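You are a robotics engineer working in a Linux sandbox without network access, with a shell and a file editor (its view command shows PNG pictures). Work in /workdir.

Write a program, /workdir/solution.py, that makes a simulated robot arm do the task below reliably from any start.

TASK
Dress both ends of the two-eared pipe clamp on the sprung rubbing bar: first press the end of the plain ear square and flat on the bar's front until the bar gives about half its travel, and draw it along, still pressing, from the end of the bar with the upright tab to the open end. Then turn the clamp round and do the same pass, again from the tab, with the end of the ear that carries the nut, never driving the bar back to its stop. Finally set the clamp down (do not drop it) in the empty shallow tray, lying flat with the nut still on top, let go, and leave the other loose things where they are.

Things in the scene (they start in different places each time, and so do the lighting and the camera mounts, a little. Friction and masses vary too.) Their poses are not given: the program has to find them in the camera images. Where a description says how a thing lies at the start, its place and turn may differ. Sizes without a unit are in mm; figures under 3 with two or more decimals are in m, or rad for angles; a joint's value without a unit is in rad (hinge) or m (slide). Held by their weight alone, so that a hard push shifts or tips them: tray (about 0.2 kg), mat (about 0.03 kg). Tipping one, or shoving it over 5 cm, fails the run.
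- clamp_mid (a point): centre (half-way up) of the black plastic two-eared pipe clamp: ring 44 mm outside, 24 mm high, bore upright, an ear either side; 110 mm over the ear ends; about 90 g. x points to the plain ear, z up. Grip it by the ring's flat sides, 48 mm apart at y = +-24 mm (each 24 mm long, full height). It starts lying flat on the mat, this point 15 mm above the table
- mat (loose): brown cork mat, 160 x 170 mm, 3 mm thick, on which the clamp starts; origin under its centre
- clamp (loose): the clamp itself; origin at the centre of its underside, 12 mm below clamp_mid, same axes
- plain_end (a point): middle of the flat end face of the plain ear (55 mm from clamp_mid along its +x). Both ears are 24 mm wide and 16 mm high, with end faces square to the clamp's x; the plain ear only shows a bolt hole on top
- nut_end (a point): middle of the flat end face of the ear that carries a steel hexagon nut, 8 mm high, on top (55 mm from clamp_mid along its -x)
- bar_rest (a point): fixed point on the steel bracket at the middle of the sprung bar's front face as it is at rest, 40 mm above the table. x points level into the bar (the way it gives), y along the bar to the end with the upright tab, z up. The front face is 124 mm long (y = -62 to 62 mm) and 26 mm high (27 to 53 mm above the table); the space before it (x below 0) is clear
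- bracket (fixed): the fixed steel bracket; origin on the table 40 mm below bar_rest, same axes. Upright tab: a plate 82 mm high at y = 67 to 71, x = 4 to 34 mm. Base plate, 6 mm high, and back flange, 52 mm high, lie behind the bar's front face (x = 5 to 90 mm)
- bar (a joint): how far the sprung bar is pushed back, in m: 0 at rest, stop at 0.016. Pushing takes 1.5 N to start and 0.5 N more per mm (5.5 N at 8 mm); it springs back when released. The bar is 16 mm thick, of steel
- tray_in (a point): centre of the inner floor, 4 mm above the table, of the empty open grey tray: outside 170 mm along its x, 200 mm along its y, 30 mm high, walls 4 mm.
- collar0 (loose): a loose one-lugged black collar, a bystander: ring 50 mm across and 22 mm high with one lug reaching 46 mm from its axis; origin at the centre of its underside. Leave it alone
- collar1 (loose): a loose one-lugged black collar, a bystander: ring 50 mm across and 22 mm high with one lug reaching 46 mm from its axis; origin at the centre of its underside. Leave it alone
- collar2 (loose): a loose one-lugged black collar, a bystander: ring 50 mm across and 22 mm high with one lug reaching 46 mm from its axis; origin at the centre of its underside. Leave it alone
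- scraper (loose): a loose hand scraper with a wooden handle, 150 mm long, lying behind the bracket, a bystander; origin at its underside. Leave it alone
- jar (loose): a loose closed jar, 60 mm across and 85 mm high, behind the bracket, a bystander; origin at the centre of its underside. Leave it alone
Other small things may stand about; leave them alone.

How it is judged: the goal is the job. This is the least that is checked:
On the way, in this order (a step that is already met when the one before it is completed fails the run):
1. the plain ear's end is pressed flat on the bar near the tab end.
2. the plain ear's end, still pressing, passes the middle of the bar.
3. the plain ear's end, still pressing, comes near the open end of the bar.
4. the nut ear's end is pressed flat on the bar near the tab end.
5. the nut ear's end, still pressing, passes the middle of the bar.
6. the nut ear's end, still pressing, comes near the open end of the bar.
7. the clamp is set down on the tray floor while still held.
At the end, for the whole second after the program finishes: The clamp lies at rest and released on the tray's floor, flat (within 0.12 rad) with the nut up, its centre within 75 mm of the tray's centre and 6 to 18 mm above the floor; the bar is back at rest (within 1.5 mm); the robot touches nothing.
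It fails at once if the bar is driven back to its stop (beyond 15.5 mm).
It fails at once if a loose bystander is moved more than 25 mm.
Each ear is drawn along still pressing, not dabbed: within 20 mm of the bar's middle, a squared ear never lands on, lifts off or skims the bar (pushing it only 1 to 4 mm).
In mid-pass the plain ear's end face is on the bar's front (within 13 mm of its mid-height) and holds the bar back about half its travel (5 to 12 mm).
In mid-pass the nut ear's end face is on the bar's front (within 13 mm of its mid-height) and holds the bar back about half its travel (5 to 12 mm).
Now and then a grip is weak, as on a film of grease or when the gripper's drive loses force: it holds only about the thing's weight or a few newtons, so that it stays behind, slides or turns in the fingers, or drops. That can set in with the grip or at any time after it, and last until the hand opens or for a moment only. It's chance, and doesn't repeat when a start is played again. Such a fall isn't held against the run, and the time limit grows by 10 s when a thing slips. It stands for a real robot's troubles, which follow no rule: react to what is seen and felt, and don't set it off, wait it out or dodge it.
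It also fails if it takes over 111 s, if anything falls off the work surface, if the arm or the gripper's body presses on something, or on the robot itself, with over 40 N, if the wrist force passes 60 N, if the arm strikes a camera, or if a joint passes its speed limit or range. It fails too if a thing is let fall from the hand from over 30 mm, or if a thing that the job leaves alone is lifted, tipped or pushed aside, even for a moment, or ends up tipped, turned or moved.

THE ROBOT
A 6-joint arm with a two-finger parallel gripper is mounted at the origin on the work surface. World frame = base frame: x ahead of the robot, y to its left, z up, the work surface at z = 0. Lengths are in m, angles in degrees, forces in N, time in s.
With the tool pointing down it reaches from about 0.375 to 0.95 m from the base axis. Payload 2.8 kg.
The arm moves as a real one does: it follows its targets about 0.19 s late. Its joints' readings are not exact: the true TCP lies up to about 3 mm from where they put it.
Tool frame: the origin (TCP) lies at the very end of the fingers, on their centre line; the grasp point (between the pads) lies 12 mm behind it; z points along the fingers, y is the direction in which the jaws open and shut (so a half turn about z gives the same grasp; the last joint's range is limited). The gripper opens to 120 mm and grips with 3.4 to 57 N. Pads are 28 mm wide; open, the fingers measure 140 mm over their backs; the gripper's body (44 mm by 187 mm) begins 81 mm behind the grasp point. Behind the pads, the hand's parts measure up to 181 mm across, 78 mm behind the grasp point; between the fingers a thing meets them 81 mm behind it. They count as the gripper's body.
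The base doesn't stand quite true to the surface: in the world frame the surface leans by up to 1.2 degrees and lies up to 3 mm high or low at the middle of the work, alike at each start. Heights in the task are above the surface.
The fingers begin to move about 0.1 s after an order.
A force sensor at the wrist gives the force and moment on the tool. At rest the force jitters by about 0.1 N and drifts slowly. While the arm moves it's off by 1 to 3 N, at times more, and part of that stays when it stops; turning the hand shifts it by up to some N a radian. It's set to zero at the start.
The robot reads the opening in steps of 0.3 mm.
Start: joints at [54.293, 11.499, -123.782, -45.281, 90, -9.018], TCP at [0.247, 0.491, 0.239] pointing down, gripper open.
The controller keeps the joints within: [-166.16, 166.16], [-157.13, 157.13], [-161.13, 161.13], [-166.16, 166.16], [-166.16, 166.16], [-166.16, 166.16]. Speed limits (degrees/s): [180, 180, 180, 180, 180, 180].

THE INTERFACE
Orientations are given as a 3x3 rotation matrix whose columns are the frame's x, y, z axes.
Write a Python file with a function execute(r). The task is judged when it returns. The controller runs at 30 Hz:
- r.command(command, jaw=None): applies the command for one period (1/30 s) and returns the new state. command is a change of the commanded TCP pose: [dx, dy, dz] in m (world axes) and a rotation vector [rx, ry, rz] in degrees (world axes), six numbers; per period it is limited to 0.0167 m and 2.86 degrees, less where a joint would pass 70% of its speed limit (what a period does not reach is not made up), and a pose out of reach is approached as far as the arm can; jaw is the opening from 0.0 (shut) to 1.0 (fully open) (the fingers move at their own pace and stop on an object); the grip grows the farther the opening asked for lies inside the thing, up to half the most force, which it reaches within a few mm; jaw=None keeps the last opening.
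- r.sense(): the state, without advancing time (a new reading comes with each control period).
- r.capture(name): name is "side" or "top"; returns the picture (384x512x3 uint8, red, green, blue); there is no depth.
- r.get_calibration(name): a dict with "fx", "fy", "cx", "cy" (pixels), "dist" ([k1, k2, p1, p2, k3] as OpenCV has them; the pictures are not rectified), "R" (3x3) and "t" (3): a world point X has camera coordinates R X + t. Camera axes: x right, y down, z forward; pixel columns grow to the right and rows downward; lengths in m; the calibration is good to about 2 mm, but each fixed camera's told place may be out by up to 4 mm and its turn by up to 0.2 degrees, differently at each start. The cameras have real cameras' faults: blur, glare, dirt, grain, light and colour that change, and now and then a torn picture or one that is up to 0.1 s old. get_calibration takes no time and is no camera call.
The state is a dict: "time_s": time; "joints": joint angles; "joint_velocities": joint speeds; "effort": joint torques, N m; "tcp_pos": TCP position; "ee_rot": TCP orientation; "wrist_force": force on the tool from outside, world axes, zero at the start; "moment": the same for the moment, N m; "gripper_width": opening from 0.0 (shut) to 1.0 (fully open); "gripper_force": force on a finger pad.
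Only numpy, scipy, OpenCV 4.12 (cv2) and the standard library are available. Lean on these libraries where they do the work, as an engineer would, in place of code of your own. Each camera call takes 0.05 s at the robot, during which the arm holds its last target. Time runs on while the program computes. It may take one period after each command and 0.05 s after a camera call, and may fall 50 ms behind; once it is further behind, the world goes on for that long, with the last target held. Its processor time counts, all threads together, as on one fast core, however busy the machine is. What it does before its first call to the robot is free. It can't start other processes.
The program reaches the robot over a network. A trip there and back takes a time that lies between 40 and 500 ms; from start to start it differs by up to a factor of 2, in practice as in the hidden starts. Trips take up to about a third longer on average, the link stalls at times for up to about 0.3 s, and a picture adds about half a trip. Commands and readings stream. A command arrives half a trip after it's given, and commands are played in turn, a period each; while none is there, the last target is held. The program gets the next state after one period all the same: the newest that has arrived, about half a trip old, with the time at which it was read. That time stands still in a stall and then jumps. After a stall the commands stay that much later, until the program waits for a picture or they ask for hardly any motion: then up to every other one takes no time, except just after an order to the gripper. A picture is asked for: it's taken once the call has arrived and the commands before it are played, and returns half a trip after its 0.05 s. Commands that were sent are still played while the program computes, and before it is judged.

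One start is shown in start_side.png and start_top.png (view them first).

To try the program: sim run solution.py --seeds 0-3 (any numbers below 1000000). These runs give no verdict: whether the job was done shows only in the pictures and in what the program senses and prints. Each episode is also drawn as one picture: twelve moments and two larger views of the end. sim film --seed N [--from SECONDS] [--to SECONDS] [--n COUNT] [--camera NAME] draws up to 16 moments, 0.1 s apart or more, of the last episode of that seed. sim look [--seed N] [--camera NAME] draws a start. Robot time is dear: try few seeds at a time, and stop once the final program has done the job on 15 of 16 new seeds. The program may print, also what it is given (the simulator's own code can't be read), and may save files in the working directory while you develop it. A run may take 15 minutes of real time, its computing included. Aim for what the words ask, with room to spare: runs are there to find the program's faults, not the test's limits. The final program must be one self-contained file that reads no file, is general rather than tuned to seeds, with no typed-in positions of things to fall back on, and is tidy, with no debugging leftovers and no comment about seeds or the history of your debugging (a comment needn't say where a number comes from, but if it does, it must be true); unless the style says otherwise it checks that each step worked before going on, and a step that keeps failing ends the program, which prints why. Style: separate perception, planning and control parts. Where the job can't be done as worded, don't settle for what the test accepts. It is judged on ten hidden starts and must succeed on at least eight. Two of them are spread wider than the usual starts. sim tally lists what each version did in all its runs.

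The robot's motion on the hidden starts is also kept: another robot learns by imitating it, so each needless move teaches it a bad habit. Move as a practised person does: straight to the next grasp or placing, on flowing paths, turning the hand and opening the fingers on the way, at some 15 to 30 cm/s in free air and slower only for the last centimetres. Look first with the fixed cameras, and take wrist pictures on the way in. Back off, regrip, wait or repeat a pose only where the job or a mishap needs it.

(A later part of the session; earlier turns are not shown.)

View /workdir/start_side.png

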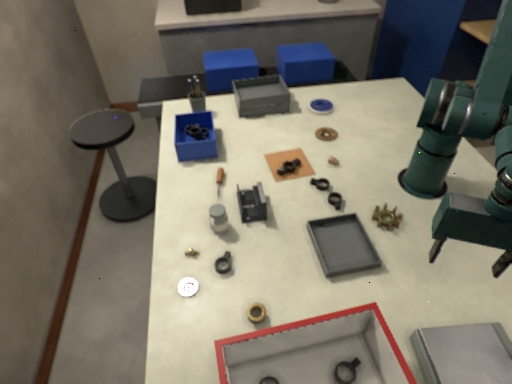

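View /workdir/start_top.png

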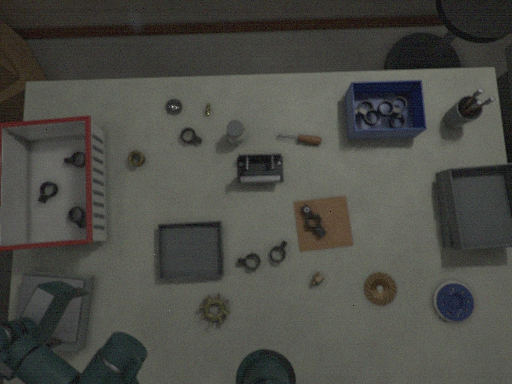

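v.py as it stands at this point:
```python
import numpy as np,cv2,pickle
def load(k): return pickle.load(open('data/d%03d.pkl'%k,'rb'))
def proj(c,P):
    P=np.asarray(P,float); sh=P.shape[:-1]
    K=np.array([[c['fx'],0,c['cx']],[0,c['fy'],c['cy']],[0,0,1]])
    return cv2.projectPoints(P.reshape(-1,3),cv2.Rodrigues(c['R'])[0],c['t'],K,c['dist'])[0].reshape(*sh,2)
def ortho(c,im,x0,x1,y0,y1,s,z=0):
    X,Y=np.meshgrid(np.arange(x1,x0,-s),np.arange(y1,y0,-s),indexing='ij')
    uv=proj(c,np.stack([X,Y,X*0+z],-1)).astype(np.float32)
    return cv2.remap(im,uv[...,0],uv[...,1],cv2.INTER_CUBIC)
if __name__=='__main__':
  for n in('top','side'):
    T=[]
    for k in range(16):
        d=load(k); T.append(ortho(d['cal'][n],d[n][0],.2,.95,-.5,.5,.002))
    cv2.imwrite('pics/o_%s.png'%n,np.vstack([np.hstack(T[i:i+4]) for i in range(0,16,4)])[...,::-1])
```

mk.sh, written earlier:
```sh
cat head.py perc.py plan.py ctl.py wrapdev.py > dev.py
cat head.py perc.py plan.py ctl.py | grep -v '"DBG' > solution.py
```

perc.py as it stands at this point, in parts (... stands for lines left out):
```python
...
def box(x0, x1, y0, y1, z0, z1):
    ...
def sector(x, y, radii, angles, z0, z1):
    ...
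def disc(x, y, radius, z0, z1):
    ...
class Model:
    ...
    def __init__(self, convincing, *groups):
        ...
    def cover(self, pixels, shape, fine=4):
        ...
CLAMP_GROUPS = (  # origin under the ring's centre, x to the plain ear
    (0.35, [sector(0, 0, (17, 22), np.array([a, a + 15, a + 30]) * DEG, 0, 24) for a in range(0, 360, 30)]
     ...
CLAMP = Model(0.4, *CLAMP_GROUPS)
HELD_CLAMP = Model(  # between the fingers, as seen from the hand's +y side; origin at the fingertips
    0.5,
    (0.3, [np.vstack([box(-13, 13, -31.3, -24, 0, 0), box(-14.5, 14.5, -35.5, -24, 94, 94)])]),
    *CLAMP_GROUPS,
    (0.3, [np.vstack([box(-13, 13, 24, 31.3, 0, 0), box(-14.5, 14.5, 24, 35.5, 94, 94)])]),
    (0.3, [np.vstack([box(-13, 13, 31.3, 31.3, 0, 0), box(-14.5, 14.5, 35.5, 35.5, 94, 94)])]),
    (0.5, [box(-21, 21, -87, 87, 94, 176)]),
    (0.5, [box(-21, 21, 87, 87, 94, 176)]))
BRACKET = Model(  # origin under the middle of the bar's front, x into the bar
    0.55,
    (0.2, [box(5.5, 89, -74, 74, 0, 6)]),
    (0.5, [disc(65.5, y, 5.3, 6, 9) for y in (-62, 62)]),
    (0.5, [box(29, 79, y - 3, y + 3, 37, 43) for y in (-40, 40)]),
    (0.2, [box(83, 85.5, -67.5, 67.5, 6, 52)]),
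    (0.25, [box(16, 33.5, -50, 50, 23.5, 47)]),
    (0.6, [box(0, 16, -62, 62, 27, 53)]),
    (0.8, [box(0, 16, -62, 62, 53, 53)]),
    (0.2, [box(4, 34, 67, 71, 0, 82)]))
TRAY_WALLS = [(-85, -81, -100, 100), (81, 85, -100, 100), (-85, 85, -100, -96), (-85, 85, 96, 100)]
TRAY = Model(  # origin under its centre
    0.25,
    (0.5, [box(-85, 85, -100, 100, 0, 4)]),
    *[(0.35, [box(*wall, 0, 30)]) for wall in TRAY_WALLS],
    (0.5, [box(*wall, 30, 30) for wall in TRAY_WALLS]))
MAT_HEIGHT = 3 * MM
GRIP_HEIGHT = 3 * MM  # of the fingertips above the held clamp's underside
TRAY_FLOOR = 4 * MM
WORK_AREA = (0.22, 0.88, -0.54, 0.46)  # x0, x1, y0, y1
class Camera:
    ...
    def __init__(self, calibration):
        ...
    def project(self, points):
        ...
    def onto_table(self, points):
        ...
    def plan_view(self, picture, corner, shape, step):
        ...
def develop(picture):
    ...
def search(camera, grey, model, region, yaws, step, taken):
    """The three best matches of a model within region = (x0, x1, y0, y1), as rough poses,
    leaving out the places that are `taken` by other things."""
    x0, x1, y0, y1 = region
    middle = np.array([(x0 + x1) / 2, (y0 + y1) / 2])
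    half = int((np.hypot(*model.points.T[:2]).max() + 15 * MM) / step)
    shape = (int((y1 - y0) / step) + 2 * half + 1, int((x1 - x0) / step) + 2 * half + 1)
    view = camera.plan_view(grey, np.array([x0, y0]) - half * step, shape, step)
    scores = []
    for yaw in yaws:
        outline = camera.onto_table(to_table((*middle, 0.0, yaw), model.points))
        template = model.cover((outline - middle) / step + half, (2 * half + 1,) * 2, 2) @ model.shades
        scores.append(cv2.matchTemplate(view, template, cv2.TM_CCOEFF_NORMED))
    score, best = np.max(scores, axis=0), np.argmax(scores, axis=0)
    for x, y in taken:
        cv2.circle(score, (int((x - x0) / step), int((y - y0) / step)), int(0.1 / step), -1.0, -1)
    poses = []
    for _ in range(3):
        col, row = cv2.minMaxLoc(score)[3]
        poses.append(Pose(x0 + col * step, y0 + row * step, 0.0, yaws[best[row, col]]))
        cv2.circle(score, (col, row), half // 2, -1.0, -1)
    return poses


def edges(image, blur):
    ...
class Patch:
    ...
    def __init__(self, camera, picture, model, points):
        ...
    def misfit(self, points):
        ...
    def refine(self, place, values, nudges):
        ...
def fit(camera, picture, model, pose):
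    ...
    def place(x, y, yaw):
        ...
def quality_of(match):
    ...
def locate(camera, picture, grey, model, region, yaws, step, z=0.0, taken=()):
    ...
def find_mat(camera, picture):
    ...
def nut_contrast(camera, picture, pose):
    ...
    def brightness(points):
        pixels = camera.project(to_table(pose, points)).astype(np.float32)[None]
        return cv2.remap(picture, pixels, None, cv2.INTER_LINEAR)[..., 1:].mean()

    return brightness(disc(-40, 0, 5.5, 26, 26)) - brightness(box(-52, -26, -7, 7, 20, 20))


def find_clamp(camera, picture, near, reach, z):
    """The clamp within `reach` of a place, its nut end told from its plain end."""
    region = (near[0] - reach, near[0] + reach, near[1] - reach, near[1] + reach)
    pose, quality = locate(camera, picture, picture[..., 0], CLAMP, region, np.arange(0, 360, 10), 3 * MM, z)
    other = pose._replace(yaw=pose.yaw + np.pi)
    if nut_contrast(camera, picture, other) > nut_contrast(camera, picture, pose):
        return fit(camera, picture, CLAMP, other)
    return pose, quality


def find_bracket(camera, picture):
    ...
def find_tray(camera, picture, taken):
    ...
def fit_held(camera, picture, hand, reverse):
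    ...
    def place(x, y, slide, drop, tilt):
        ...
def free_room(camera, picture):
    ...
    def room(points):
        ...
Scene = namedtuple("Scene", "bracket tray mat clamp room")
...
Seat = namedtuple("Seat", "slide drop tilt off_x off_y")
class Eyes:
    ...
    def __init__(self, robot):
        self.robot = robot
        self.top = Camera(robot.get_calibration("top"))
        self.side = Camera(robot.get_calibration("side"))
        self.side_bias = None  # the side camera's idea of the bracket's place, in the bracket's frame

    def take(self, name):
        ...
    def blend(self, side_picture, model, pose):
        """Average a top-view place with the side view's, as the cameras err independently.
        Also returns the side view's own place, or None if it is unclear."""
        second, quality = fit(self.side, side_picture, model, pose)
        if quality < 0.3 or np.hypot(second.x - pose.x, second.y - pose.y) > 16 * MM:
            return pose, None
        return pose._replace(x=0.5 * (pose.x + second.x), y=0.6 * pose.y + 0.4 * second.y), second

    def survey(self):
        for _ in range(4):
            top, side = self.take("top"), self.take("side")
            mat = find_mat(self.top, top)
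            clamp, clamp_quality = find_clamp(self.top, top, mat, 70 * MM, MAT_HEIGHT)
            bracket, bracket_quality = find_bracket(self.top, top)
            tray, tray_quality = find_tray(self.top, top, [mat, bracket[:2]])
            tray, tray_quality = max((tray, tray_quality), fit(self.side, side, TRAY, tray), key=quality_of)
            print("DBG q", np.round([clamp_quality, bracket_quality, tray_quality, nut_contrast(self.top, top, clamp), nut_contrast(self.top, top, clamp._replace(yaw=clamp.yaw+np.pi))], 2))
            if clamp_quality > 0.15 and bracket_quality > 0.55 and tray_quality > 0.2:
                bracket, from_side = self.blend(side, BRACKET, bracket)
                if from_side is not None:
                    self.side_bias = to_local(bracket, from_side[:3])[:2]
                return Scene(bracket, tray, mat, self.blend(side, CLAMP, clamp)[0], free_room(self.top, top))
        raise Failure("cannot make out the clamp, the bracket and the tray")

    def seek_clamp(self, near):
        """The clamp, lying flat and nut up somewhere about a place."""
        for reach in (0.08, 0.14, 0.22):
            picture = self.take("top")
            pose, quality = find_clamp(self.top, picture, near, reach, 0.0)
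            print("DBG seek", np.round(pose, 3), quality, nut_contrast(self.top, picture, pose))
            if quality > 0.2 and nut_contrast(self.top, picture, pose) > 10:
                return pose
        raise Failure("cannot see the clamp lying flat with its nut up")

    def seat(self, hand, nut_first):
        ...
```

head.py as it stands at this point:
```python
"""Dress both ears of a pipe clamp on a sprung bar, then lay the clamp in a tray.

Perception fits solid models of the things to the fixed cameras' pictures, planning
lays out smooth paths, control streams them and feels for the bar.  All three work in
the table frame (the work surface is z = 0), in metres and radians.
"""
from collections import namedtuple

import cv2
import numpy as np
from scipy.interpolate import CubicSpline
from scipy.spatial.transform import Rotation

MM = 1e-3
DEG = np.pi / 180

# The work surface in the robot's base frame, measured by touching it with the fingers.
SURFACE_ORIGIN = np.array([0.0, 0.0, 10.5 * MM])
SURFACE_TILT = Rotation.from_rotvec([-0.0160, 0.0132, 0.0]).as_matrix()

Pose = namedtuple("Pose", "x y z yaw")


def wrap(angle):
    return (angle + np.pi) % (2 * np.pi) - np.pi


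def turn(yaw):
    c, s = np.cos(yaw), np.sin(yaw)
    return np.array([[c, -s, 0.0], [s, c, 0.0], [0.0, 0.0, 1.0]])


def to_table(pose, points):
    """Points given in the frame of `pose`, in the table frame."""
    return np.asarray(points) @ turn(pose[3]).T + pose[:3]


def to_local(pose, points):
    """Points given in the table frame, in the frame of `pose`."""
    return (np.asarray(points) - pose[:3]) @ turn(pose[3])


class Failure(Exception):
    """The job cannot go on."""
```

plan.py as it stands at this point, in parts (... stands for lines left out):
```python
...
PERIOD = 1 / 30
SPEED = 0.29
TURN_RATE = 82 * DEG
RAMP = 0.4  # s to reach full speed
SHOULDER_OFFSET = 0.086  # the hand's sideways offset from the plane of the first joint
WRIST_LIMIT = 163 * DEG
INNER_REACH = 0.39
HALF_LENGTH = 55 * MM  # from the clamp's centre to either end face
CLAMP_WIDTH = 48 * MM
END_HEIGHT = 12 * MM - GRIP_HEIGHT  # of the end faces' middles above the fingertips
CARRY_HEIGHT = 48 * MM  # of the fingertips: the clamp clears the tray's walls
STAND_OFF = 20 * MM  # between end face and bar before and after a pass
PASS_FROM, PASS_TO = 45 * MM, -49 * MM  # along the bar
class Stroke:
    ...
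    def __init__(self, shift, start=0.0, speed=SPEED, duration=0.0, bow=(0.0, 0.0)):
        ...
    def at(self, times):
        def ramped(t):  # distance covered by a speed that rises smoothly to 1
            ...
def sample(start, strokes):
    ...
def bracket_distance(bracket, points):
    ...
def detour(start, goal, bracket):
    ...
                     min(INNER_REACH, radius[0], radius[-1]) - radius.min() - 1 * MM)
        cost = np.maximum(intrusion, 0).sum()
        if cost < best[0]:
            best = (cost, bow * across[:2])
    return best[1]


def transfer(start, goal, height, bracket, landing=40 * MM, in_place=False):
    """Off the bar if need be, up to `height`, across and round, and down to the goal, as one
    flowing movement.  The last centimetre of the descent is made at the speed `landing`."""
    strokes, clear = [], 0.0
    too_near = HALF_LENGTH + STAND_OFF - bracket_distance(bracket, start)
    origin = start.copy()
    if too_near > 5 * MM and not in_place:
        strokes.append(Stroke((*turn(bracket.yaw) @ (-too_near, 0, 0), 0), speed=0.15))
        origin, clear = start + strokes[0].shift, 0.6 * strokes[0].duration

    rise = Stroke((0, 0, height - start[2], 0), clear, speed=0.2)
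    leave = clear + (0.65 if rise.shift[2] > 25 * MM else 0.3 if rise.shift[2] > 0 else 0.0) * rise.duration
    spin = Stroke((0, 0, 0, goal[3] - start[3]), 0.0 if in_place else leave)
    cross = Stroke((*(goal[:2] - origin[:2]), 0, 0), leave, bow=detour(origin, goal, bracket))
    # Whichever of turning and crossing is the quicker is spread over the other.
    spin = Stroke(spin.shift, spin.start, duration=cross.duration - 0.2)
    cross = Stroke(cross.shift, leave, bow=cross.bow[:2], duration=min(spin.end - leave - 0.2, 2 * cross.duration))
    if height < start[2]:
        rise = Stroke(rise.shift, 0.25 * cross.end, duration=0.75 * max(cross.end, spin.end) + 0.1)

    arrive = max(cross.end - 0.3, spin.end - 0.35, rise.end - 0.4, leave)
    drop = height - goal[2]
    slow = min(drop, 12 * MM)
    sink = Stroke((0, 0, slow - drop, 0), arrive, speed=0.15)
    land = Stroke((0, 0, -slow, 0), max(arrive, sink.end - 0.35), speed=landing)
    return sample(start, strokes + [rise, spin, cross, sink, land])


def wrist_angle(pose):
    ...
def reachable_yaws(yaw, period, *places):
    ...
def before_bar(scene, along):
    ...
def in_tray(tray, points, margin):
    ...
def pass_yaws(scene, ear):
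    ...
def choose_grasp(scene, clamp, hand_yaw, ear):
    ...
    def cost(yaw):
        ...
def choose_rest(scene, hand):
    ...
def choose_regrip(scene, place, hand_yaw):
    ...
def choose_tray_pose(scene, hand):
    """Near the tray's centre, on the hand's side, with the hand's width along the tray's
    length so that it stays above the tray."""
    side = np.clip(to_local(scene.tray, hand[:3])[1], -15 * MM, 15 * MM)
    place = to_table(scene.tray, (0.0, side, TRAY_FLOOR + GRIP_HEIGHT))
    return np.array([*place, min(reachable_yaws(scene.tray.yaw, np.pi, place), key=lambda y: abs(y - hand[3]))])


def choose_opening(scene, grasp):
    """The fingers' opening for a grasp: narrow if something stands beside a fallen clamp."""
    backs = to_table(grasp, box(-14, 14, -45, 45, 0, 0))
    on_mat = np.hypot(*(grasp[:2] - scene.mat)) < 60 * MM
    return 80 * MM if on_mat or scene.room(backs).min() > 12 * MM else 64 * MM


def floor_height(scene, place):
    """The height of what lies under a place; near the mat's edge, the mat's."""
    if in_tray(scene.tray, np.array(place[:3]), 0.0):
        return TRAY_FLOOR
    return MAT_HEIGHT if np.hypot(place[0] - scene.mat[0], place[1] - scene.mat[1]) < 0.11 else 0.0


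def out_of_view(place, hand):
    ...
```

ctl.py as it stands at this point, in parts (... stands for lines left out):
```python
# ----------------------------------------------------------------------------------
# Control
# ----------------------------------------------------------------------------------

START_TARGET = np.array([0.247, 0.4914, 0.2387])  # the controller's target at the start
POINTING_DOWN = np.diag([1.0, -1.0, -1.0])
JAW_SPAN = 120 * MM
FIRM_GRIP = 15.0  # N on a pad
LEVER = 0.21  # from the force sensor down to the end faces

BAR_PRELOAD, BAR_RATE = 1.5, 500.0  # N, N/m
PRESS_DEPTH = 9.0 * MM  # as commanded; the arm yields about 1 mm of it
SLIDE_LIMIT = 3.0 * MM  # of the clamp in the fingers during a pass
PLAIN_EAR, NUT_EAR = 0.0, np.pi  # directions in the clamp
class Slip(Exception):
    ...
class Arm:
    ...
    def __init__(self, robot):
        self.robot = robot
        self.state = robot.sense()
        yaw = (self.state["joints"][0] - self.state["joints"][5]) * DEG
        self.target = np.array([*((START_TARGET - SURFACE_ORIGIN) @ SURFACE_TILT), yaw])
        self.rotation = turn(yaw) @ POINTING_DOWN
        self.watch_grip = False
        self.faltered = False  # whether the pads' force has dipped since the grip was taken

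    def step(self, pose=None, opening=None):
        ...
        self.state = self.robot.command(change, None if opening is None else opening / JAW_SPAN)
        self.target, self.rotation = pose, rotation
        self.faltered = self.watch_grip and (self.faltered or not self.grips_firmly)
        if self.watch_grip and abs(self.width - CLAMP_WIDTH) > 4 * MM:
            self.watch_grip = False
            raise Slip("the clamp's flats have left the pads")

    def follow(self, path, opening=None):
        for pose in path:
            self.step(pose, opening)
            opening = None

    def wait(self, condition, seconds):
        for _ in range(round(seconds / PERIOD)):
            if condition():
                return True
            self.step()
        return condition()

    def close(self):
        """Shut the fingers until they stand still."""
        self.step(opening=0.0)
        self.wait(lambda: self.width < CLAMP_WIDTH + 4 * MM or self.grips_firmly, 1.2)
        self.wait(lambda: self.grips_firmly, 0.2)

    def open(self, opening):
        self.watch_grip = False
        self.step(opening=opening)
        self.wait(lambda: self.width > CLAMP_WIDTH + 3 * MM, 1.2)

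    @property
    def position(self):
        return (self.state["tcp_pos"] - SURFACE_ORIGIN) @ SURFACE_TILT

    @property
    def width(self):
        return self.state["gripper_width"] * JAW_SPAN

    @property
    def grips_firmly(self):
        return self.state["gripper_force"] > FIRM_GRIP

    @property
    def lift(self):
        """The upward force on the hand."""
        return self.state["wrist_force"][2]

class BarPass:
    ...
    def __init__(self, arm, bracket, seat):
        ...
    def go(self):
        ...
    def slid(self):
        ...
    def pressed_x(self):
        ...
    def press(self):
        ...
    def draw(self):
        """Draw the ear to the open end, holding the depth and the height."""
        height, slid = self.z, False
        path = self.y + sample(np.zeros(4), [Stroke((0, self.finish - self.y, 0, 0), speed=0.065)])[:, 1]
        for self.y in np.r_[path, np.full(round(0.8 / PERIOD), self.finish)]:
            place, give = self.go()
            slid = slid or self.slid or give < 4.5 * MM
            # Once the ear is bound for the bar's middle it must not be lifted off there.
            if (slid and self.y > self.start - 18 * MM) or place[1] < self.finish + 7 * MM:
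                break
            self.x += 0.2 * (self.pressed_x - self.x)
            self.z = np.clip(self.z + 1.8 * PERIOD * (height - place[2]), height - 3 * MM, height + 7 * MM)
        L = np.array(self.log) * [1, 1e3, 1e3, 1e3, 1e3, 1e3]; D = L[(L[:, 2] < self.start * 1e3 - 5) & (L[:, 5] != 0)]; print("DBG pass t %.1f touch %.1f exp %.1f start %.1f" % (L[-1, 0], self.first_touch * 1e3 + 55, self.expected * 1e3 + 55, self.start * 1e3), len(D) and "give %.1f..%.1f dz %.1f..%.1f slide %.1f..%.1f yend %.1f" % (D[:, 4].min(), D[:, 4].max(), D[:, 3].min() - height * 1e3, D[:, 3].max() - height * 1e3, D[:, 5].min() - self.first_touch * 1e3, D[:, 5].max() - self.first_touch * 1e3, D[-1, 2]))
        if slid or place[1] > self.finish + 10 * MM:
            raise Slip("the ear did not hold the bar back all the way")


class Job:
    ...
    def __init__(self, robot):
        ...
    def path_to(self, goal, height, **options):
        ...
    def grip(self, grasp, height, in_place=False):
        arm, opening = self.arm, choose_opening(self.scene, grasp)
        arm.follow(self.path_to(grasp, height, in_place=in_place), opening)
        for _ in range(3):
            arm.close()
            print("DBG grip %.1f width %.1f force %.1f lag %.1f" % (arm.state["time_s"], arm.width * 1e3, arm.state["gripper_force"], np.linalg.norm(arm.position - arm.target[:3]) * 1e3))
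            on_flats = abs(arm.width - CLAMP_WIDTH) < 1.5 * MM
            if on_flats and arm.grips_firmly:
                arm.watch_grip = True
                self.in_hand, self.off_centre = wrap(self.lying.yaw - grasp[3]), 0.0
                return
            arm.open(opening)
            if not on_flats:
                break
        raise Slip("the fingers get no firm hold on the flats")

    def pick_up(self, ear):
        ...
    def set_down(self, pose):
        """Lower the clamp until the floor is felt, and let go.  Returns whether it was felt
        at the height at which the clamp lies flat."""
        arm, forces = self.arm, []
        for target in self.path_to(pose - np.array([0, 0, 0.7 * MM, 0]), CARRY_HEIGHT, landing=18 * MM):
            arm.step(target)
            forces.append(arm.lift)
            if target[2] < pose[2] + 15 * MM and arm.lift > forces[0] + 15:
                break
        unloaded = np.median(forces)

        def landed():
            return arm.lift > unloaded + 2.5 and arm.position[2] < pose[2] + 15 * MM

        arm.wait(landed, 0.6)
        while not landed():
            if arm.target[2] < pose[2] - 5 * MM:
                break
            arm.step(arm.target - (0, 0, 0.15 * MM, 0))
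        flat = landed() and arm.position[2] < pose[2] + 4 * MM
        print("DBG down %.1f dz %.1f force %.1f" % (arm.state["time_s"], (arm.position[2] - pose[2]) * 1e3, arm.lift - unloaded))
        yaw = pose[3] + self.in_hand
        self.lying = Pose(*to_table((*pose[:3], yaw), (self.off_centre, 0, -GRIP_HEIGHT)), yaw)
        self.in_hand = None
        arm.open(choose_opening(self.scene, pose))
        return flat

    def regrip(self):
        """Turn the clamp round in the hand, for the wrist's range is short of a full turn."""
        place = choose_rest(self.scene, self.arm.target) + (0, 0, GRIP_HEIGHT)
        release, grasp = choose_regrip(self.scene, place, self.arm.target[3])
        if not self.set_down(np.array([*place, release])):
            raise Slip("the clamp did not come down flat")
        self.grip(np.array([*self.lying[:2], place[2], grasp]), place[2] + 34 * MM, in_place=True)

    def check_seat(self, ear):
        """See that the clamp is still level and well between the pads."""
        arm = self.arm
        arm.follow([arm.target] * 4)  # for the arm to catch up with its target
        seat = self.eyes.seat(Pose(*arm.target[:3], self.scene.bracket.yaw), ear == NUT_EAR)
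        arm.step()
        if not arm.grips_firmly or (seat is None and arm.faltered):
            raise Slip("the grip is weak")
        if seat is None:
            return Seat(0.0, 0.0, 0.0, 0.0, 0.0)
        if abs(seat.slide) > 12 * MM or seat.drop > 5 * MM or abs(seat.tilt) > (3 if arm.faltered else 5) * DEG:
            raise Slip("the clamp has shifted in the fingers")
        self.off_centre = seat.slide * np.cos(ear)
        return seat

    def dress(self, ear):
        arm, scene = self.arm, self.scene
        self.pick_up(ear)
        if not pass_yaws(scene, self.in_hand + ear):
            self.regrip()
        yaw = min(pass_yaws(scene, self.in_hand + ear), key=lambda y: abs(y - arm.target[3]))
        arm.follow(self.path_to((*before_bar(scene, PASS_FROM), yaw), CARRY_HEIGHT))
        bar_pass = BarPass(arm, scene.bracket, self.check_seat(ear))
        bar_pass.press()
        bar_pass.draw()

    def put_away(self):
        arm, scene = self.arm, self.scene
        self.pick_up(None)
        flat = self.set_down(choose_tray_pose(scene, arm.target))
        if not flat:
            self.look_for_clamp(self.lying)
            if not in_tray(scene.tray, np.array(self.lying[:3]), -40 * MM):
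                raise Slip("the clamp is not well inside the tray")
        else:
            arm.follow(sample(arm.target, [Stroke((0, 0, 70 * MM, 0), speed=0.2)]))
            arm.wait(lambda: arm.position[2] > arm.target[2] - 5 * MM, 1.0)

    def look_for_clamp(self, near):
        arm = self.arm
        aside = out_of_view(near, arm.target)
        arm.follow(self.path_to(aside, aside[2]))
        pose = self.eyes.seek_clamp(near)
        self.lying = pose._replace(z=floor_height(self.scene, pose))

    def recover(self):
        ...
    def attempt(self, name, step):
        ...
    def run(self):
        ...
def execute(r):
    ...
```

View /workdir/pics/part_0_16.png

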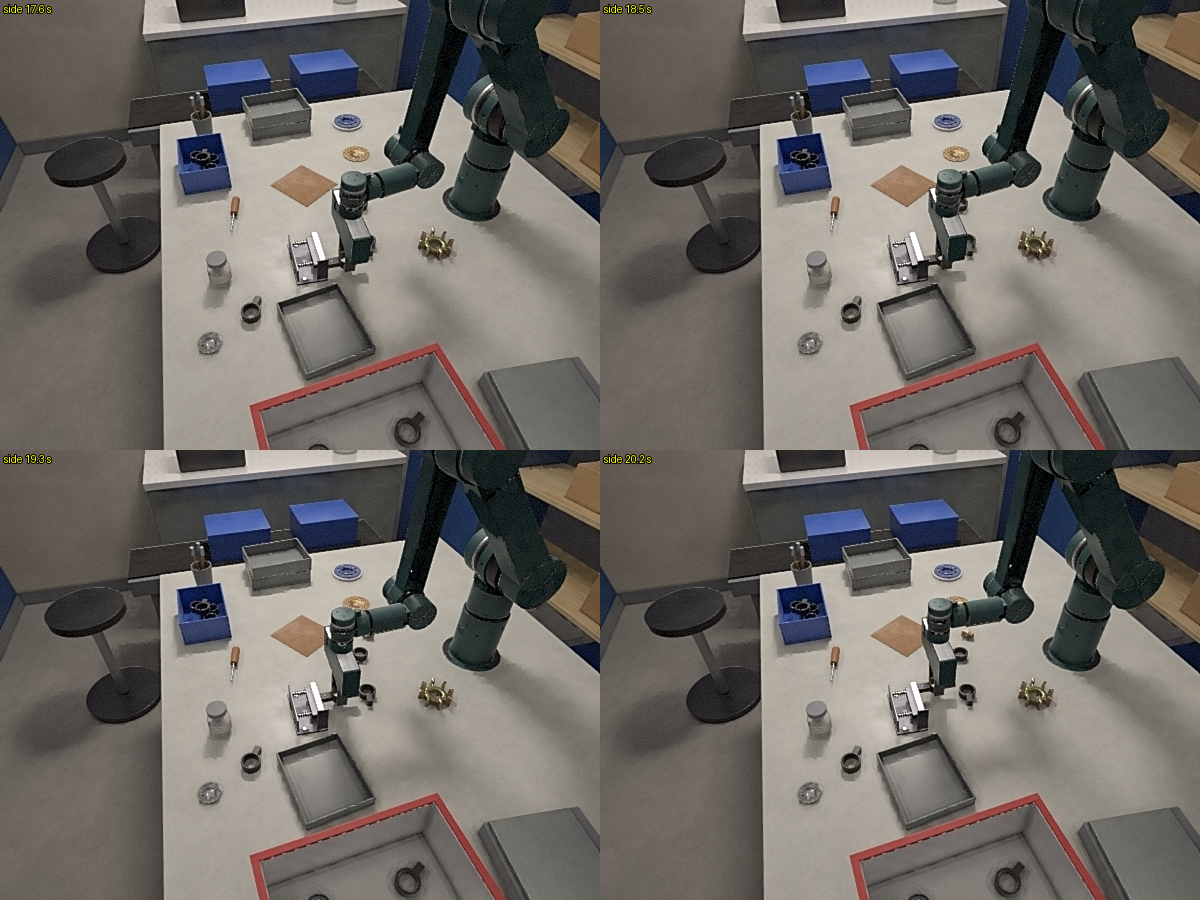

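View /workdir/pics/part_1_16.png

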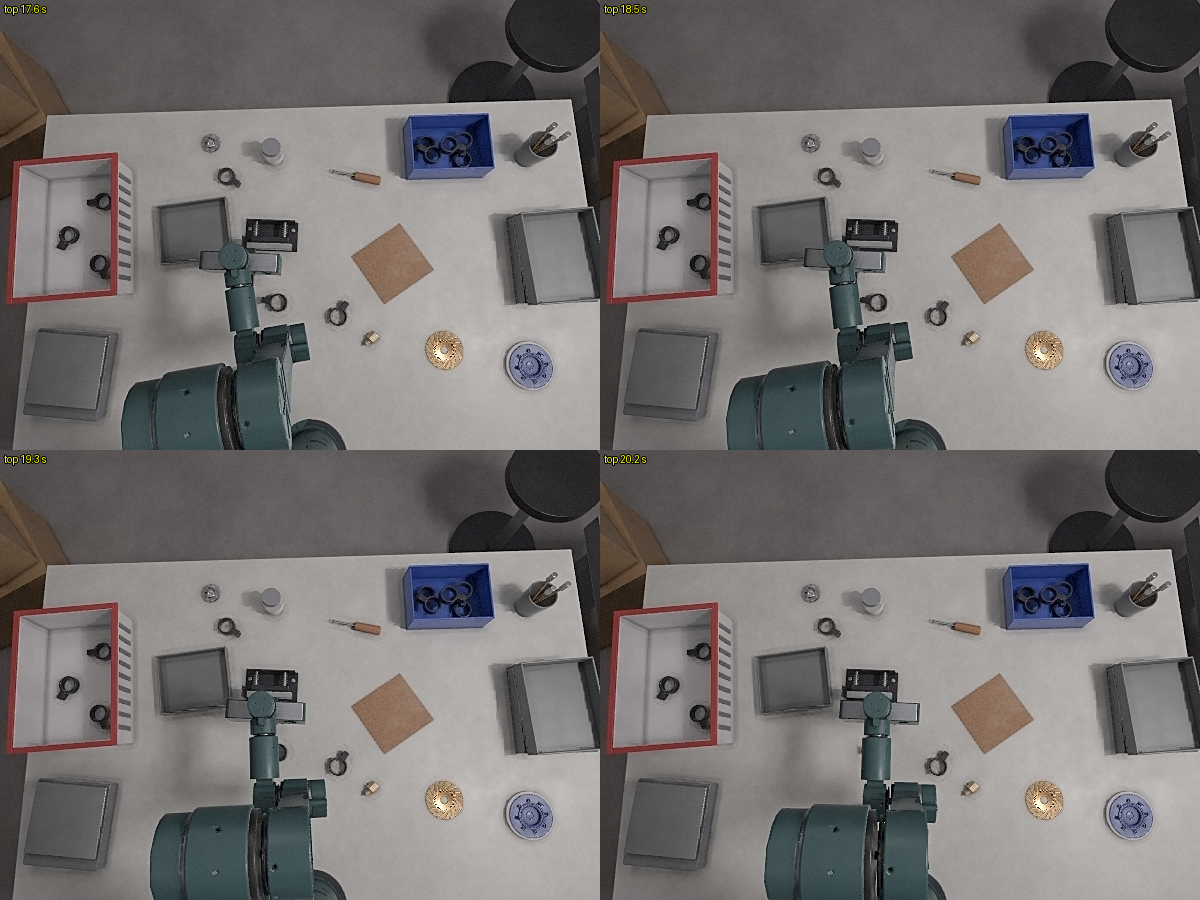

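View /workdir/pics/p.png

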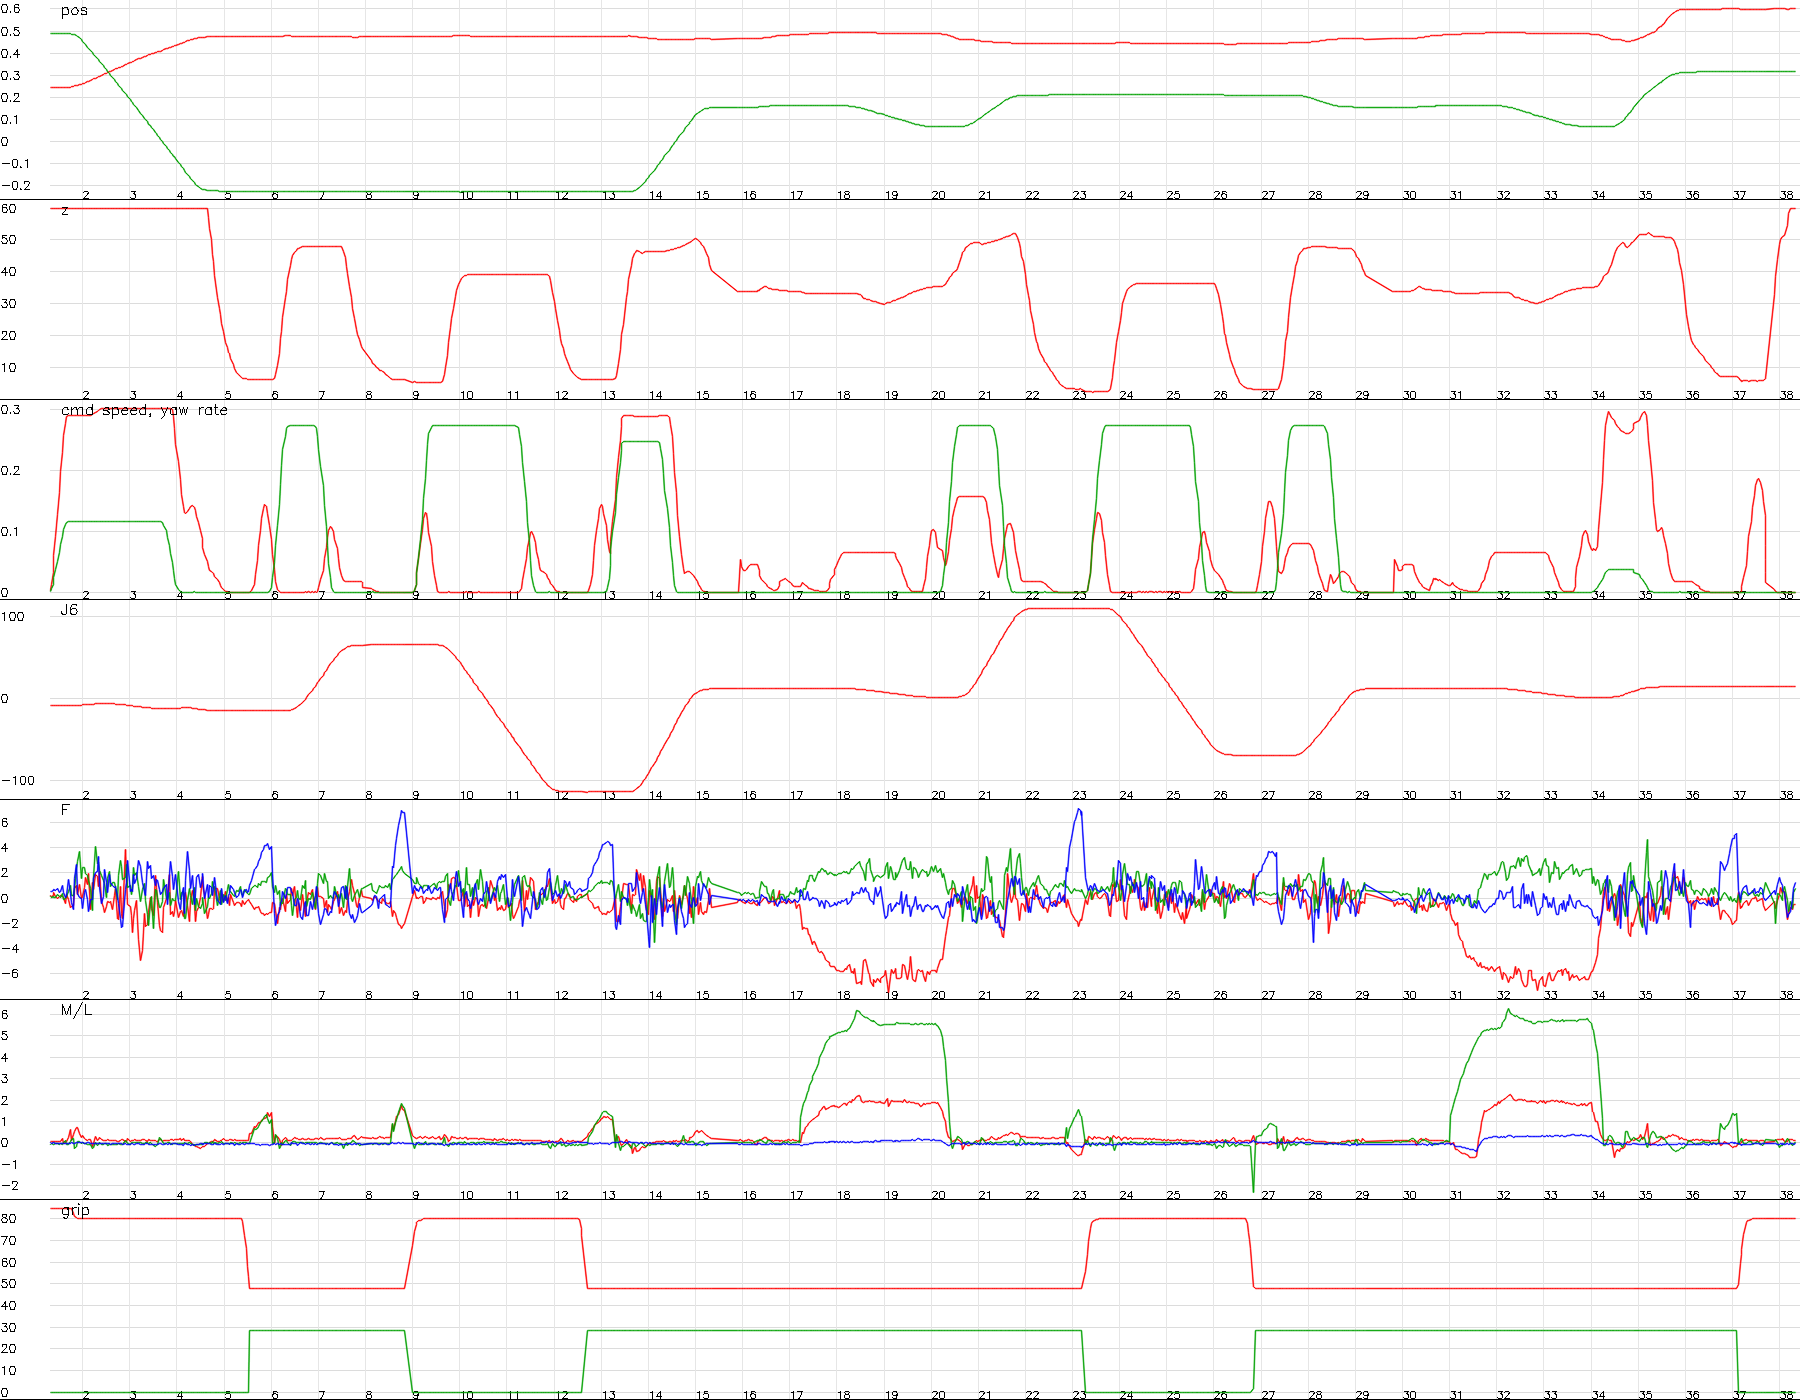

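```bash
cd /workdir; cat > t8.py <<'E'
exec(open('solution.py').read())
import v
from multiprocessing import Pool
cv2.setNumThreads(1)
def job(k):
    d=v.load(k);out=[];tor=[]
    for n in('top','side'):
        G=np.array([cv2.blur(i.astype(np.float32).mean(2),(3,3)) for i in d[n]]);G=np.array([edges(g,.5) for g in G]);M=np.median(G,0)
        for g in G:
            e=np.abs(g-M).mean(1);e=np.convolve(e,np.ones(8)/8,'valid');tor.append(round(float(e.max()/np.median(e)),1))
    cam=Camera(d['cal']['top']);P=develop(d['top'][0]);c,q=find_clamp(cam,P,find_mat(cam,P),.07,.003)
    for x in(.4,.53,.66):
        for y in np.arange(-.36,.37,.145):
            p,qq=find_clamp(cam,P,(x,y),.08,0)
            if np.hypot(p.x-c.x,p.y-c.y)>.012: out.append((round(qq,2),round(float(nut_contrast(cam,P,p))),round(p.x,2),round(p.y,2),round(float(np.hypot(p.x-c.x,p.y-c.y)),2)))
    return k,tor,round(q,2),round(float(nut_contrast(cam,P,c))),[tuple(map(float,o)) for o in sorted(out)[::-1] if o[1]>8][:3]
with Pool(4) as p:
    for r in p.map(job,range(16)):print(*r)
E
OMP_NUM_THREADS=1 python3 t8.py
```

```text
0 [2.8, 1.3, 1.3, 2.3, 1.3, 1.5] 0.6 67 [(0.32, 12.0, 0.37, -0.05, 0.3), (0.08, 43.0, 0.48, 0.36, 0.7), (0.06, 14.0, 0.42, -0.29, 0.06)]
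1 [1.3, 4.1, 1.4, 1.7, 1.3, 1.4] 0.68 40 [(0.37, 37.0, 0.36, -0.1, 0.32), (0.37, 13.0, 0.34, 0.08, 0.49), (0.13, 27.0, 0.7, 0.4, 0.84)]
2 [1.6, 1.5, 1.6, 1.4, 1.2, 1.4] 0.44 32 [(0.34, 19.0, 0.43, -0.06, 0.23), (0.11, 15.0, 0.6, 0.35, 0.6), (0.1, 23.0, 0.6, 0.35, 0.6)]
3 [3.2, 4.4, 2.0, 1.3, 1.3, 1.3] 0.31 49 [(0.34, 21.0, 0.38, -0.08, 0.16), (0.29, 23.0, 0.39, 0.05, 0.25), (0.23, 10.0, 0.69, 0.4, 0.6)]
4 [1.5, 1.4, 3.2, 1.4, 1.4, 1.4] 0.51 52 [(0.32, 26.0, 0.4, -0.08, 0.19), (0.24, 14.0, 0.43, 0.02, 0.29), (0.1, 19.0, 0.44, -0.21, 0.08)]
5 [1.7, 3.7, 4.0, 1.7, 2.1, 1.8] 0.65 80 [(0.39, 35.0, 0.38, -0.04, 0.35), (0.33, 13.0, 0.36, 0.1, 0.21), (0.14, 19.0, 0.44, -0.25, 0.57)]
6 [1.9, 1.8, 2.2, 3.2, 1.7, 1.6] 0.45 41 [(0.27, 12.0, 0.69, 0.4, 0.24), (0.22, 13.0, 0.35, 0.08, 0.25), (0.12, 19.0, 0.39, -0.31, 0.62)]
7 [1.8, 2.0, 1.9, 1.3, 1.3, 1.3] 0.39 37 [(0.44, 12.0, 0.75, 0.22, 0.34), (0.4, 18.0, 0.37, 0.06, 0.2), (0.14, 19.0, 0.49, -0.31, 0.56)]
8 [2.3, 1.6, 4.0, 1.6, 1.5, 1.5] 0.58 52 [(0.29, 16.0, 0.33, 0.05, 0.5), (0.23, 15.0, 0.36, -0.06, 0.39), (0.13, 19.0, 0.56, 0.16, 0.61)]
9 [1.6, 1.7, 1.9, 1.7, 2.3, 1.5] 0.43 110 [(0.4, 43.0, 0.42, -0.08, 0.42), (0.36, 18.0, 0.42, 0.1, 0.24), (0.14, 29.0, 0.74, -0.14, 0.57)]
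10 [2.1, 1.7, 2.1, 1.6, 2.1, 1.5] 0.72 58 [(0.36, 14.0, 0.41, -0.07, 0.27), (0.12, 12.0, 0.51, 0.42, 0.77), (0.08, 23.0, 0.48, -0.31, 0.1)]
11 [3.4, 5.0, 4.5, 4.1, 4.7, 4.0] 0.35 66 [(0.41, 22.0, 0.73, 0.27, 0.3), (0.4, 27.0, 0.34, 0.03, 0.29), (0.35, 21.0, 0.4, -0.09, 0.39)]
12 [1.8, 2.5, 1.9, 1.4, 1.5, 1.5] 0.37 84 [(0.36, 29.0, 0.42, 0.11, 0.32), (0.09, 18.0, 0.44, 0.28, 0.48), (0.09, 17.0, 0.69, 0.41, 0.61)]
13 [1.3, 1.6, 1.6, 1.5, 1.3, 1.3] 0.4 39 [(0.34, 33.0, 0.37, -0.07, 0.17), (0.24, 30.0, 0.38, 0.01, 0.22), (0.14, 13.0, 0.38, 0.28, 0.47)]
14 [2.3, 1.6, 3.1, 1.4, 1.4, 1.4] 0.4 32 [(0.37, 21.0, 0.35, 0.05, 0.37), (0.24, 18.0, 0.37, -0.06, 0.46), (0.14, 14.0, 0.57, -0.28, 0.62)]
15 [1.4, 3.6, 1.9, 1.6, 1.5, 1.6] 0.49 52 [(0.41, 23.0, 0.43, 0.03, 0.17), (0.41, 22.0, 0.35, -0.09, 0.29), (0.18, 9.0, 0.69, 0.41, 0.35)]
```

```bash
cd /workdir; python3 - <<'E'
s=open('perc.py').read()
s=s.replace('''def find_clamp(camera, picture, near, reach, z):''','''def find_clamp(camera, picture, near, reach, z, taken=()):''')
s=s.replace("np.arange(0, 360, 10), 3 * MM, z)","np.arange(0, 360, 10),\n                           3 * MM, z, taken)")
s=s.replace("leaving out the places that are `taken` by other things.","leaving out the circles (x, y, radius) that are `taken` by other things.")
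s=s.replace("for x, y in taken:","for x, y, radius in taken:").replace("int(0.1 / step), -1.0","int(radius / step), -1.0")
s=s.replace("find_tray(self.top, top, [mat, bracket[:2]])","find_tray(self.top, top, [(*mat, 0.1), (*bracket[:2], 0.1)])")
s=s.replace("        self.side_bias = None ","        self.first_picture = None\n        self.side_bias = None ")
s=s.replace("                bracket, from_side =","                self.first_picture = top\n                bracket, from_side =")
a=s.index('    def seek_clamp');b=s.index('    def seat')
s=s[:a]+'''    def seek_clamp(self, scene, near):
        """The clamp, lying flat and nut up somewhere about a place.  A match that was there
        from the start, other than the clamp itself, is a look-alike."""
        look_alikes = []
        for reach in (0.08, 0.12, 0.2, 0.2):
            picture = self.take("top")
            for _ in range(4):
                pose, quality = find_clamp(self.top, picture, near, reach, 0.0, look_alikes)
                old, old_quality = fit(self.top, self.first_picture, CLAMP, pose)
                print("DBG seek", np.round(pose, 3), round(quality, 2), round(old_quality, 2), nut_contrast(self.top, picture, pose))
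                if (old_quality < 0.7 * quality or distance(old, pose) > 5 * MM
                        or distance(pose, scene.clamp) < 25 * MM):
                    break
                look_alikes.append((pose.x, pose.y, 25 * MM))
            else:
                continue
            if quality > 0.2 and nut_contrast(self.top, picture, pose) > 12:
                return pose._replace(x=pose.x + self.top_shift[0], y=pose.y + self.top_shift[1])
        raise Failure("cannot see the clamp lying flat with its nut up")

'''+s[b:]
s=s.replace("np.hypot(second.x - pose.x, second.y - pose.y)","distance(second, pose)")
s=s.replace("                bracket, from_side = self.blend(side, BRACKET, bracket)\n","                from_top, (bracket, from_side) = bracket, self.blend(side, BRACKET, bracket)\n                self.top_shift = np.subtract(bracket[:2], from_top[:2])\n")
s=s.replace("        self.first_picture = None\n","        self.first_picture = None\n        self.top_shift = None  # from a place in the top view to the two cameras' average\n")
open('perc.py','w').write(s)
s=open('head.py').read()
s=s.replace("def turn(yaw)",'''def distance(a, b):
    """The level distance between two places."""
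    return np.hypot(a[0] - b[0], a[1] - b[1])


def turn(yaw)''')
open('head.py','w').write(s)

s=open('plan.py').read()
s=s.replace("landing=40 * MM, in_place=False","landing=(12 * MM, 0.04), in_place=False").replace("The last centimetre of the descent is made at the speed `landing`.","`landing` is the length and the speed of the descent's slow last part.")
s=s.replace("min(drop, 12 * MM)","min(drop, landing[0])").replace("speed=landing)","speed=landing[1])")
a=s.index('def choose_opening');b=s.index('def floor_height')
s=s[:a]+'''def crowded(scene, grasp):
    """Whether something stands close beside the opened fingers."""
    backs = to_table(grasp, box(-14, 14, -50, 50, 0, 0))
    return distance(grasp, scene.mat) > 70 * MM and scene.room(backs).min() < 10 * MM


'''+s[b:]
s=s.replace("np.hypot(place[0] - scene.mat[0], place[1] - scene.mat[1])","distance(place, scene.mat)")
open('plan.py','w').write(s)

s=open('ctl.py').read()
s=s.replace('''        for _ in range(round(seconds / PERIOD)):
            if condition():
                return True
            self.step()
        return condition()
''','''        """Hold still until the condition is met, for at most so long by the robot's clock."""
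        deadline = self.state["time_s"] + seconds
        while not condition() and self.state["time_s"] < deadline:
            self.step()
        return condition()
''')
s=s.replace('''    def open(self, opening):
        self.watch_grip = False
        self.step(opening=opening)
        self.wait(lambda: self.width > CLAMP_WIDTH + 3 * MM, 1.2)
''','''    def open(self, opening):
        self.watch_grip = False
        self.step(opening=opening)
        if not self.wait(lambda: self.width > CLAMP_WIDTH + 6 * MM, 2.0):
            raise Failure("the fingers do not open")

    def lower(self, path, firm):
        """Follow a path that ends in a slow descent; stop if the hand then meets a force of
        `firm`.  Returns the reading of the upward force in free air."""
        forces = []
        for pose in path:
            self.step(pose)
            forces.append(self.lift)
            if self.position[2] < path[-1, 2] + 32 * MM and len(forces) > 15 and self.lift > np.median(forces) + firm:
                break
        return np.median(forces)
''')
s=s.replace("FIRM_GRIP =","JAW_WIDE, JAW_NARROW = 80 * MM, 64 * MM\nFIRM_GRIP =")
s=s.replace('''        arm, opening = self.arm, choose_opening(self.scene, grasp)
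        arm.follow(self.path_to(grasp, height, in_place=in_place), opening)
''','''        arm = self.arm
        if crowded(self.scene, grasp):
            opening, landing = JAW_NARROW, (35 * MM, 0.015)
        else:
            opening, landing = JAW_WIDE, (12 * MM, 0.04)
        arm.step(opening=opening)
        arm.lower(self.path_to(grasp, height, landing=landing, in_place=in_place), firm=8.0)
''')
a=s.index('        arm, forces = self.arm, []');b=s.index('        def landed')
s=s[:a]+'''        arm = self.arm
        unloaded = arm.lower(self.path_to(pose - (0, 0, 0.7 * MM, 0), CARRY_HEIGHT, landing=(12 * MM, 0.018)), firm=15.0)

'''+s[b:]
s=s.replace('''        while not landed():
            if arm.target[2] < pose[2] - 5 * MM:
                break
''','''        while not landed() and arm.target[2] > pose[2] - 5 * MM:
''').replace("arm.position[2] < pose[2] + 15 * MM","arm.position[2] < pose[2] + 32 * MM").replace("pose[2] + 4 * MM","pose[2] + 5 * MM")
s=s.replace("arm.open(choose_opening(self.scene, pose))","arm.open(JAW_NARROW)")
a=s.index('        flat = self.set_down(choose_tray');b=s.index('    def look_for')
s=s[:a]+'''        if not self.set_down(choose_tray_pose(scene, arm.target)):
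            raise Slip("the clamp did not come down flat")
        arm.follow(sample(arm.target, [Stroke((0, 0, 70 * MM, 0), speed=0.2)]))
        arm.wait(lambda: arm.position[2] > arm.target[2] - 5 * MM, 1.0)

'''+s[b:]
s=s.replace("seek_clamp(near)","seek_clamp(self.scene, near)")
s=s.replace("round(0.8 / PERIOD)","round(1.5 / PERIOD)").replace("slid or self.slid or give < 4.5 * MM","slid or self.slid or self.arm.faltered or give < 4.5 * MM")
s=s.replace("        self.off_centre = seat.slide * np.cos(ear)\n","        self.off_centre, arm.faltered = seat.slide * np.cos(ear), False\n")
s=s.replace("since the grip was taken","since the grip was last checked")
s=s.replace('''    def follow(self, path, opening=None):
        for pose in path:
            self.step(pose, opening)
            opening = None
''','''    def follow(self, path):
        for pose in path:
            self.step(pose)
''')
open('ctl.py','w').write(s)
E
sh mk.sh
cat > inject.py <<'E'

_ex2=execute
def execute(r):
    import sys
    S=dict(jaw=1.,left=0,fake=0,done=set(),n={},last=None)
    def where():
        f=sys._getframe();names=[];ear=None
        while f:
            names.append(f.f_code.co_name)
            if f.f_code.co_name=='dress':ear=f.f_locals['ear']
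            f=f.f_back
        ph=[n for n in('recover','draw','press','check_seat','grip','set_down','dress') if n in names][:1]
        return (ph or[''])[0]+('T' if 'put_away' in names else 'N' if ear else 'P')
    class W:
        def __getattr__(s,n): return getattr(r,n)
        def command(s,c,jaw=None):
            if jaw is not None:
                S['jaw']=jaw
                if S['left']>0:S['left']=S['fake']=0
            w=where();S['n'][w]=S['n'].get(w,0)+1
            for i,(ph,tick,op,dur) in enumerate(PLAN):
                if i not in S['done'] and w==ph and S['n'][w]==tick:
                    S['done'].add(i);jaw=op/120;S['left']=dur+1;S['fake']=dur+10;print('INJECT',ph,r.sense()['time_s'])
            if S['left']>0:
                S['left']-=1
                if S['left']==0:jaw=S['jaw']
            st=dict(r.command(c,jaw))
            if S['fake']>0:
                S['fake']-=1
                if st['gripper_width']>.39: st['gripper_width']=47.8/120;st['gripper_force']=28.5
            return st
    _ex2(W())
E
(cat dev.py inject.py; echo "PLAN=[('dressP',3,51,12),('drawP',25,51,8),('set_downT',32,51,8)]") > inj1.py
(cat dev.py inject.py; echo "PLAN=[('dressP',32,51,8),('pressN',20,47.93,400),('set_downT',58,51,6)]") > inj2.py
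sim run inj1.py --seeds 20; sim run inj2.py --seeds 21
```

```text
seed 20: ran (61.26 s, 1.99 s of it while the program computed)
  peaks (forces smoothed over 0.04 s; joint_speed as a share of its limit): {'wrist_N': 22.73, 'joint_speed': 0.66}
  printed:
    DBG q [ 0.41  0.84  0.73 50.95  3.03]
    DBG scene [[0.51, -0.023, 0.0, 0.01], [0.541, -0.252, 0.0, -0.146], [0.438, 0.186, 0.003, -1.088]]
    DBG grip 4.1 width 47.8 force 30.8 lag 0.3
    INJECT dressP 4.1583
    dressing the plain ear: the clamp's flats have left the pads (at 5.0 s)
    DBG seek [ 0.437  0.188  0.    -1.079] 0.46 0.41 46.009567
    DBG grip 10.9 width 47.8 force 29.5 lag 0.2
    DBG held [ 0.  -5.9 -1.1  2.7  1.6] 0.56
    dressing the plain ear: the clamp gave way on the bar (at 15.0 s)
    DBG down 17.4 dz 2.4 force 12.6
    DBG seek [0.43  0.186 0.    0.009] 0.46 0.01 51.38076
    DBG grip 23.9 width 47.8 force 28.5 lag 0.2
    DBG held [-1.  -5.2  0.   2.3  2.1] 0.56
    INJECT drawP 28.575
    dressing the plain ear: the clamp's flats have left the pads (at 29.2 s)
    DBG seek [ 0.427 -0.006  0.    -0.059] 0.51 0.1 46.924118
    DBG grip 35.0 width 47.8 force 29.2 lag 0.1
    DBG held [-1.2 -6.5  0.2  2.4  1.6] 0.6
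    DBG pass t 40.4 touch 0.5 exp 3.2 start 51.8 give 8.3..9.2 dz -0.5..0.3 slide 0.1..0.3 yend -35.7
    DBG down 43.5 dz 0.1 force 2.8
    DBG grip 47.4 width 47.8 force 30.1 lag 0.2
    DBG held [-0.3 -4.7  1.6  1.3  1.3] 0.61
    DBG pass t 53.6 touch -1.6 exp 1.0 start 50.0 give 8.1..8.8 dz -0.2..0.3 slide 0.1..0.3 yend -37.3
    INJECT set_downT 54.5917
    laying the clamp in the tray: the clamp's flats have left the pads (at 55.2 s)
    DBG seek [ 0.515 -0.205  0.    -0.328] 0.11 0.06 -3.018116
    DBG seek [ 0.515 -0.206  0.    -0.386] 0.11 0.06 -2.3858643
    DBG seek [ 0.366 -0.098  0.    -0.943] 0.34 0.33 17.80391
    DBG seek [ 0.515 -0.204  0.    -0.266] 0.11 0.06 -5.342579
    DBG seek [ 0.515 -0.206  0.    -0.365] 0.12 0.06 -3.2331047
    Stopped: cannot see the clamp lying flat with its nut up
    log 11
seed 20 drawn, picture: /workdir/pics/film_31_20.png
1 run
seed 21: ran (69.75 s, 1.1 s of it while the program computed)
  peaks (forces smoothed over 0.04 s; joint_speed as a share of its limit): {'wrist_N': 34.14, 'joint_speed': 0.46}
  printed:
    DBG q [ 0.42  0.8   0.77 61.26  1.92]
    DBG scene [[0.666, -0.039, 0.0, -0.163], [0.477, -0.35, 0.0, 0.104], [0.552, 0.329, 0.003, 1.621]]
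    DBG grip 3.6 width 47.8 force 28.5 lag 0.2
    INJECT dressP 4.6417
    dressing the plain ear: the clamp's flats have left the pads (at 5.3 s)
    DBG seek [0.56  0.193 0.    1.028] 0.53 0.01 68.11563
    DBG grip 12.5 width 47.8 force 28.5 lag 0.3
    DBG held [-3.7  1.8 -4.4  2.3  1.5] 0.59
    DBG pass t 18.9 touch 6.2 exp 4.9 start 41.6 give 7.8..10.2 dz -4.7..0.5 slide -0.0..0.4 yend -47.1
    DBG down 22.0 dz 0.0 force 3.6
    DBG grip 26.0 width 47.8 force 28.5 lag 0.3
    DBG held [-3.3  0.4 -0.5  1.5 -1.8] 0.61
    INJECT pressN 29.4667
    DBG pass t 31.0 touch 2.9 exp 0.7 start 43.0 0
    dressing the nut ear: the ear did not hold the bar back all the way (at 31.0 s)
    DBG down 33.0 dz 0.7 force 3.3
    DBG seek [0.569 0.023 0.    2.987] 0.69 0.0 38.515114
    DBG grip 38.6 width 47.8 force 28.5 lag 0.2
    DBG held [-4.   3.5  2.1  1.3  0. ] 0.59
    dressing the nut ear: the clamp gave way on the bar (at 42.2 s)
    DBG down 44.1 dz 0.6 force 3.3
    DBG seek [0.57  0.022 0.    2.985] 0.68 0.04 45.204247
    DBG grip 49.9 width 47.8 force 28.5 lag 0.1
    DBG held [-3.8  3.   2.   1.   0.4] 0.56
    DBG pass t 55.4 touch 0.2 exp -1.4 start 40.4 give 7.8..10.2 dz -4.7..0.3 slide 0.0..0.5 yend -46.8
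    INJECT set_downT 57.3167
    DBG down 58.0 dz 8.6 force 17.1
    laying the clamp in the tray: the clamp did not come down flat (at 58.3 s)
    DBG seek [ 0.472 -0.337  0.     0.059] 0.16 0.0 -2.9585457
    DBG seek [ 0.485 -0.333  0.    -3.059] 0.53 0.12 40.434692
    DBG grip 65.2 width 47.8 force 29.9 lag 0.3
    DBG down 67.0 dz 0.1 force 2.7
    Both ears dressed; the clamp lies in the tray.
    log 12
seed 21 drawn, picture: /workdir/pics/film_32_21.png
1 run
```

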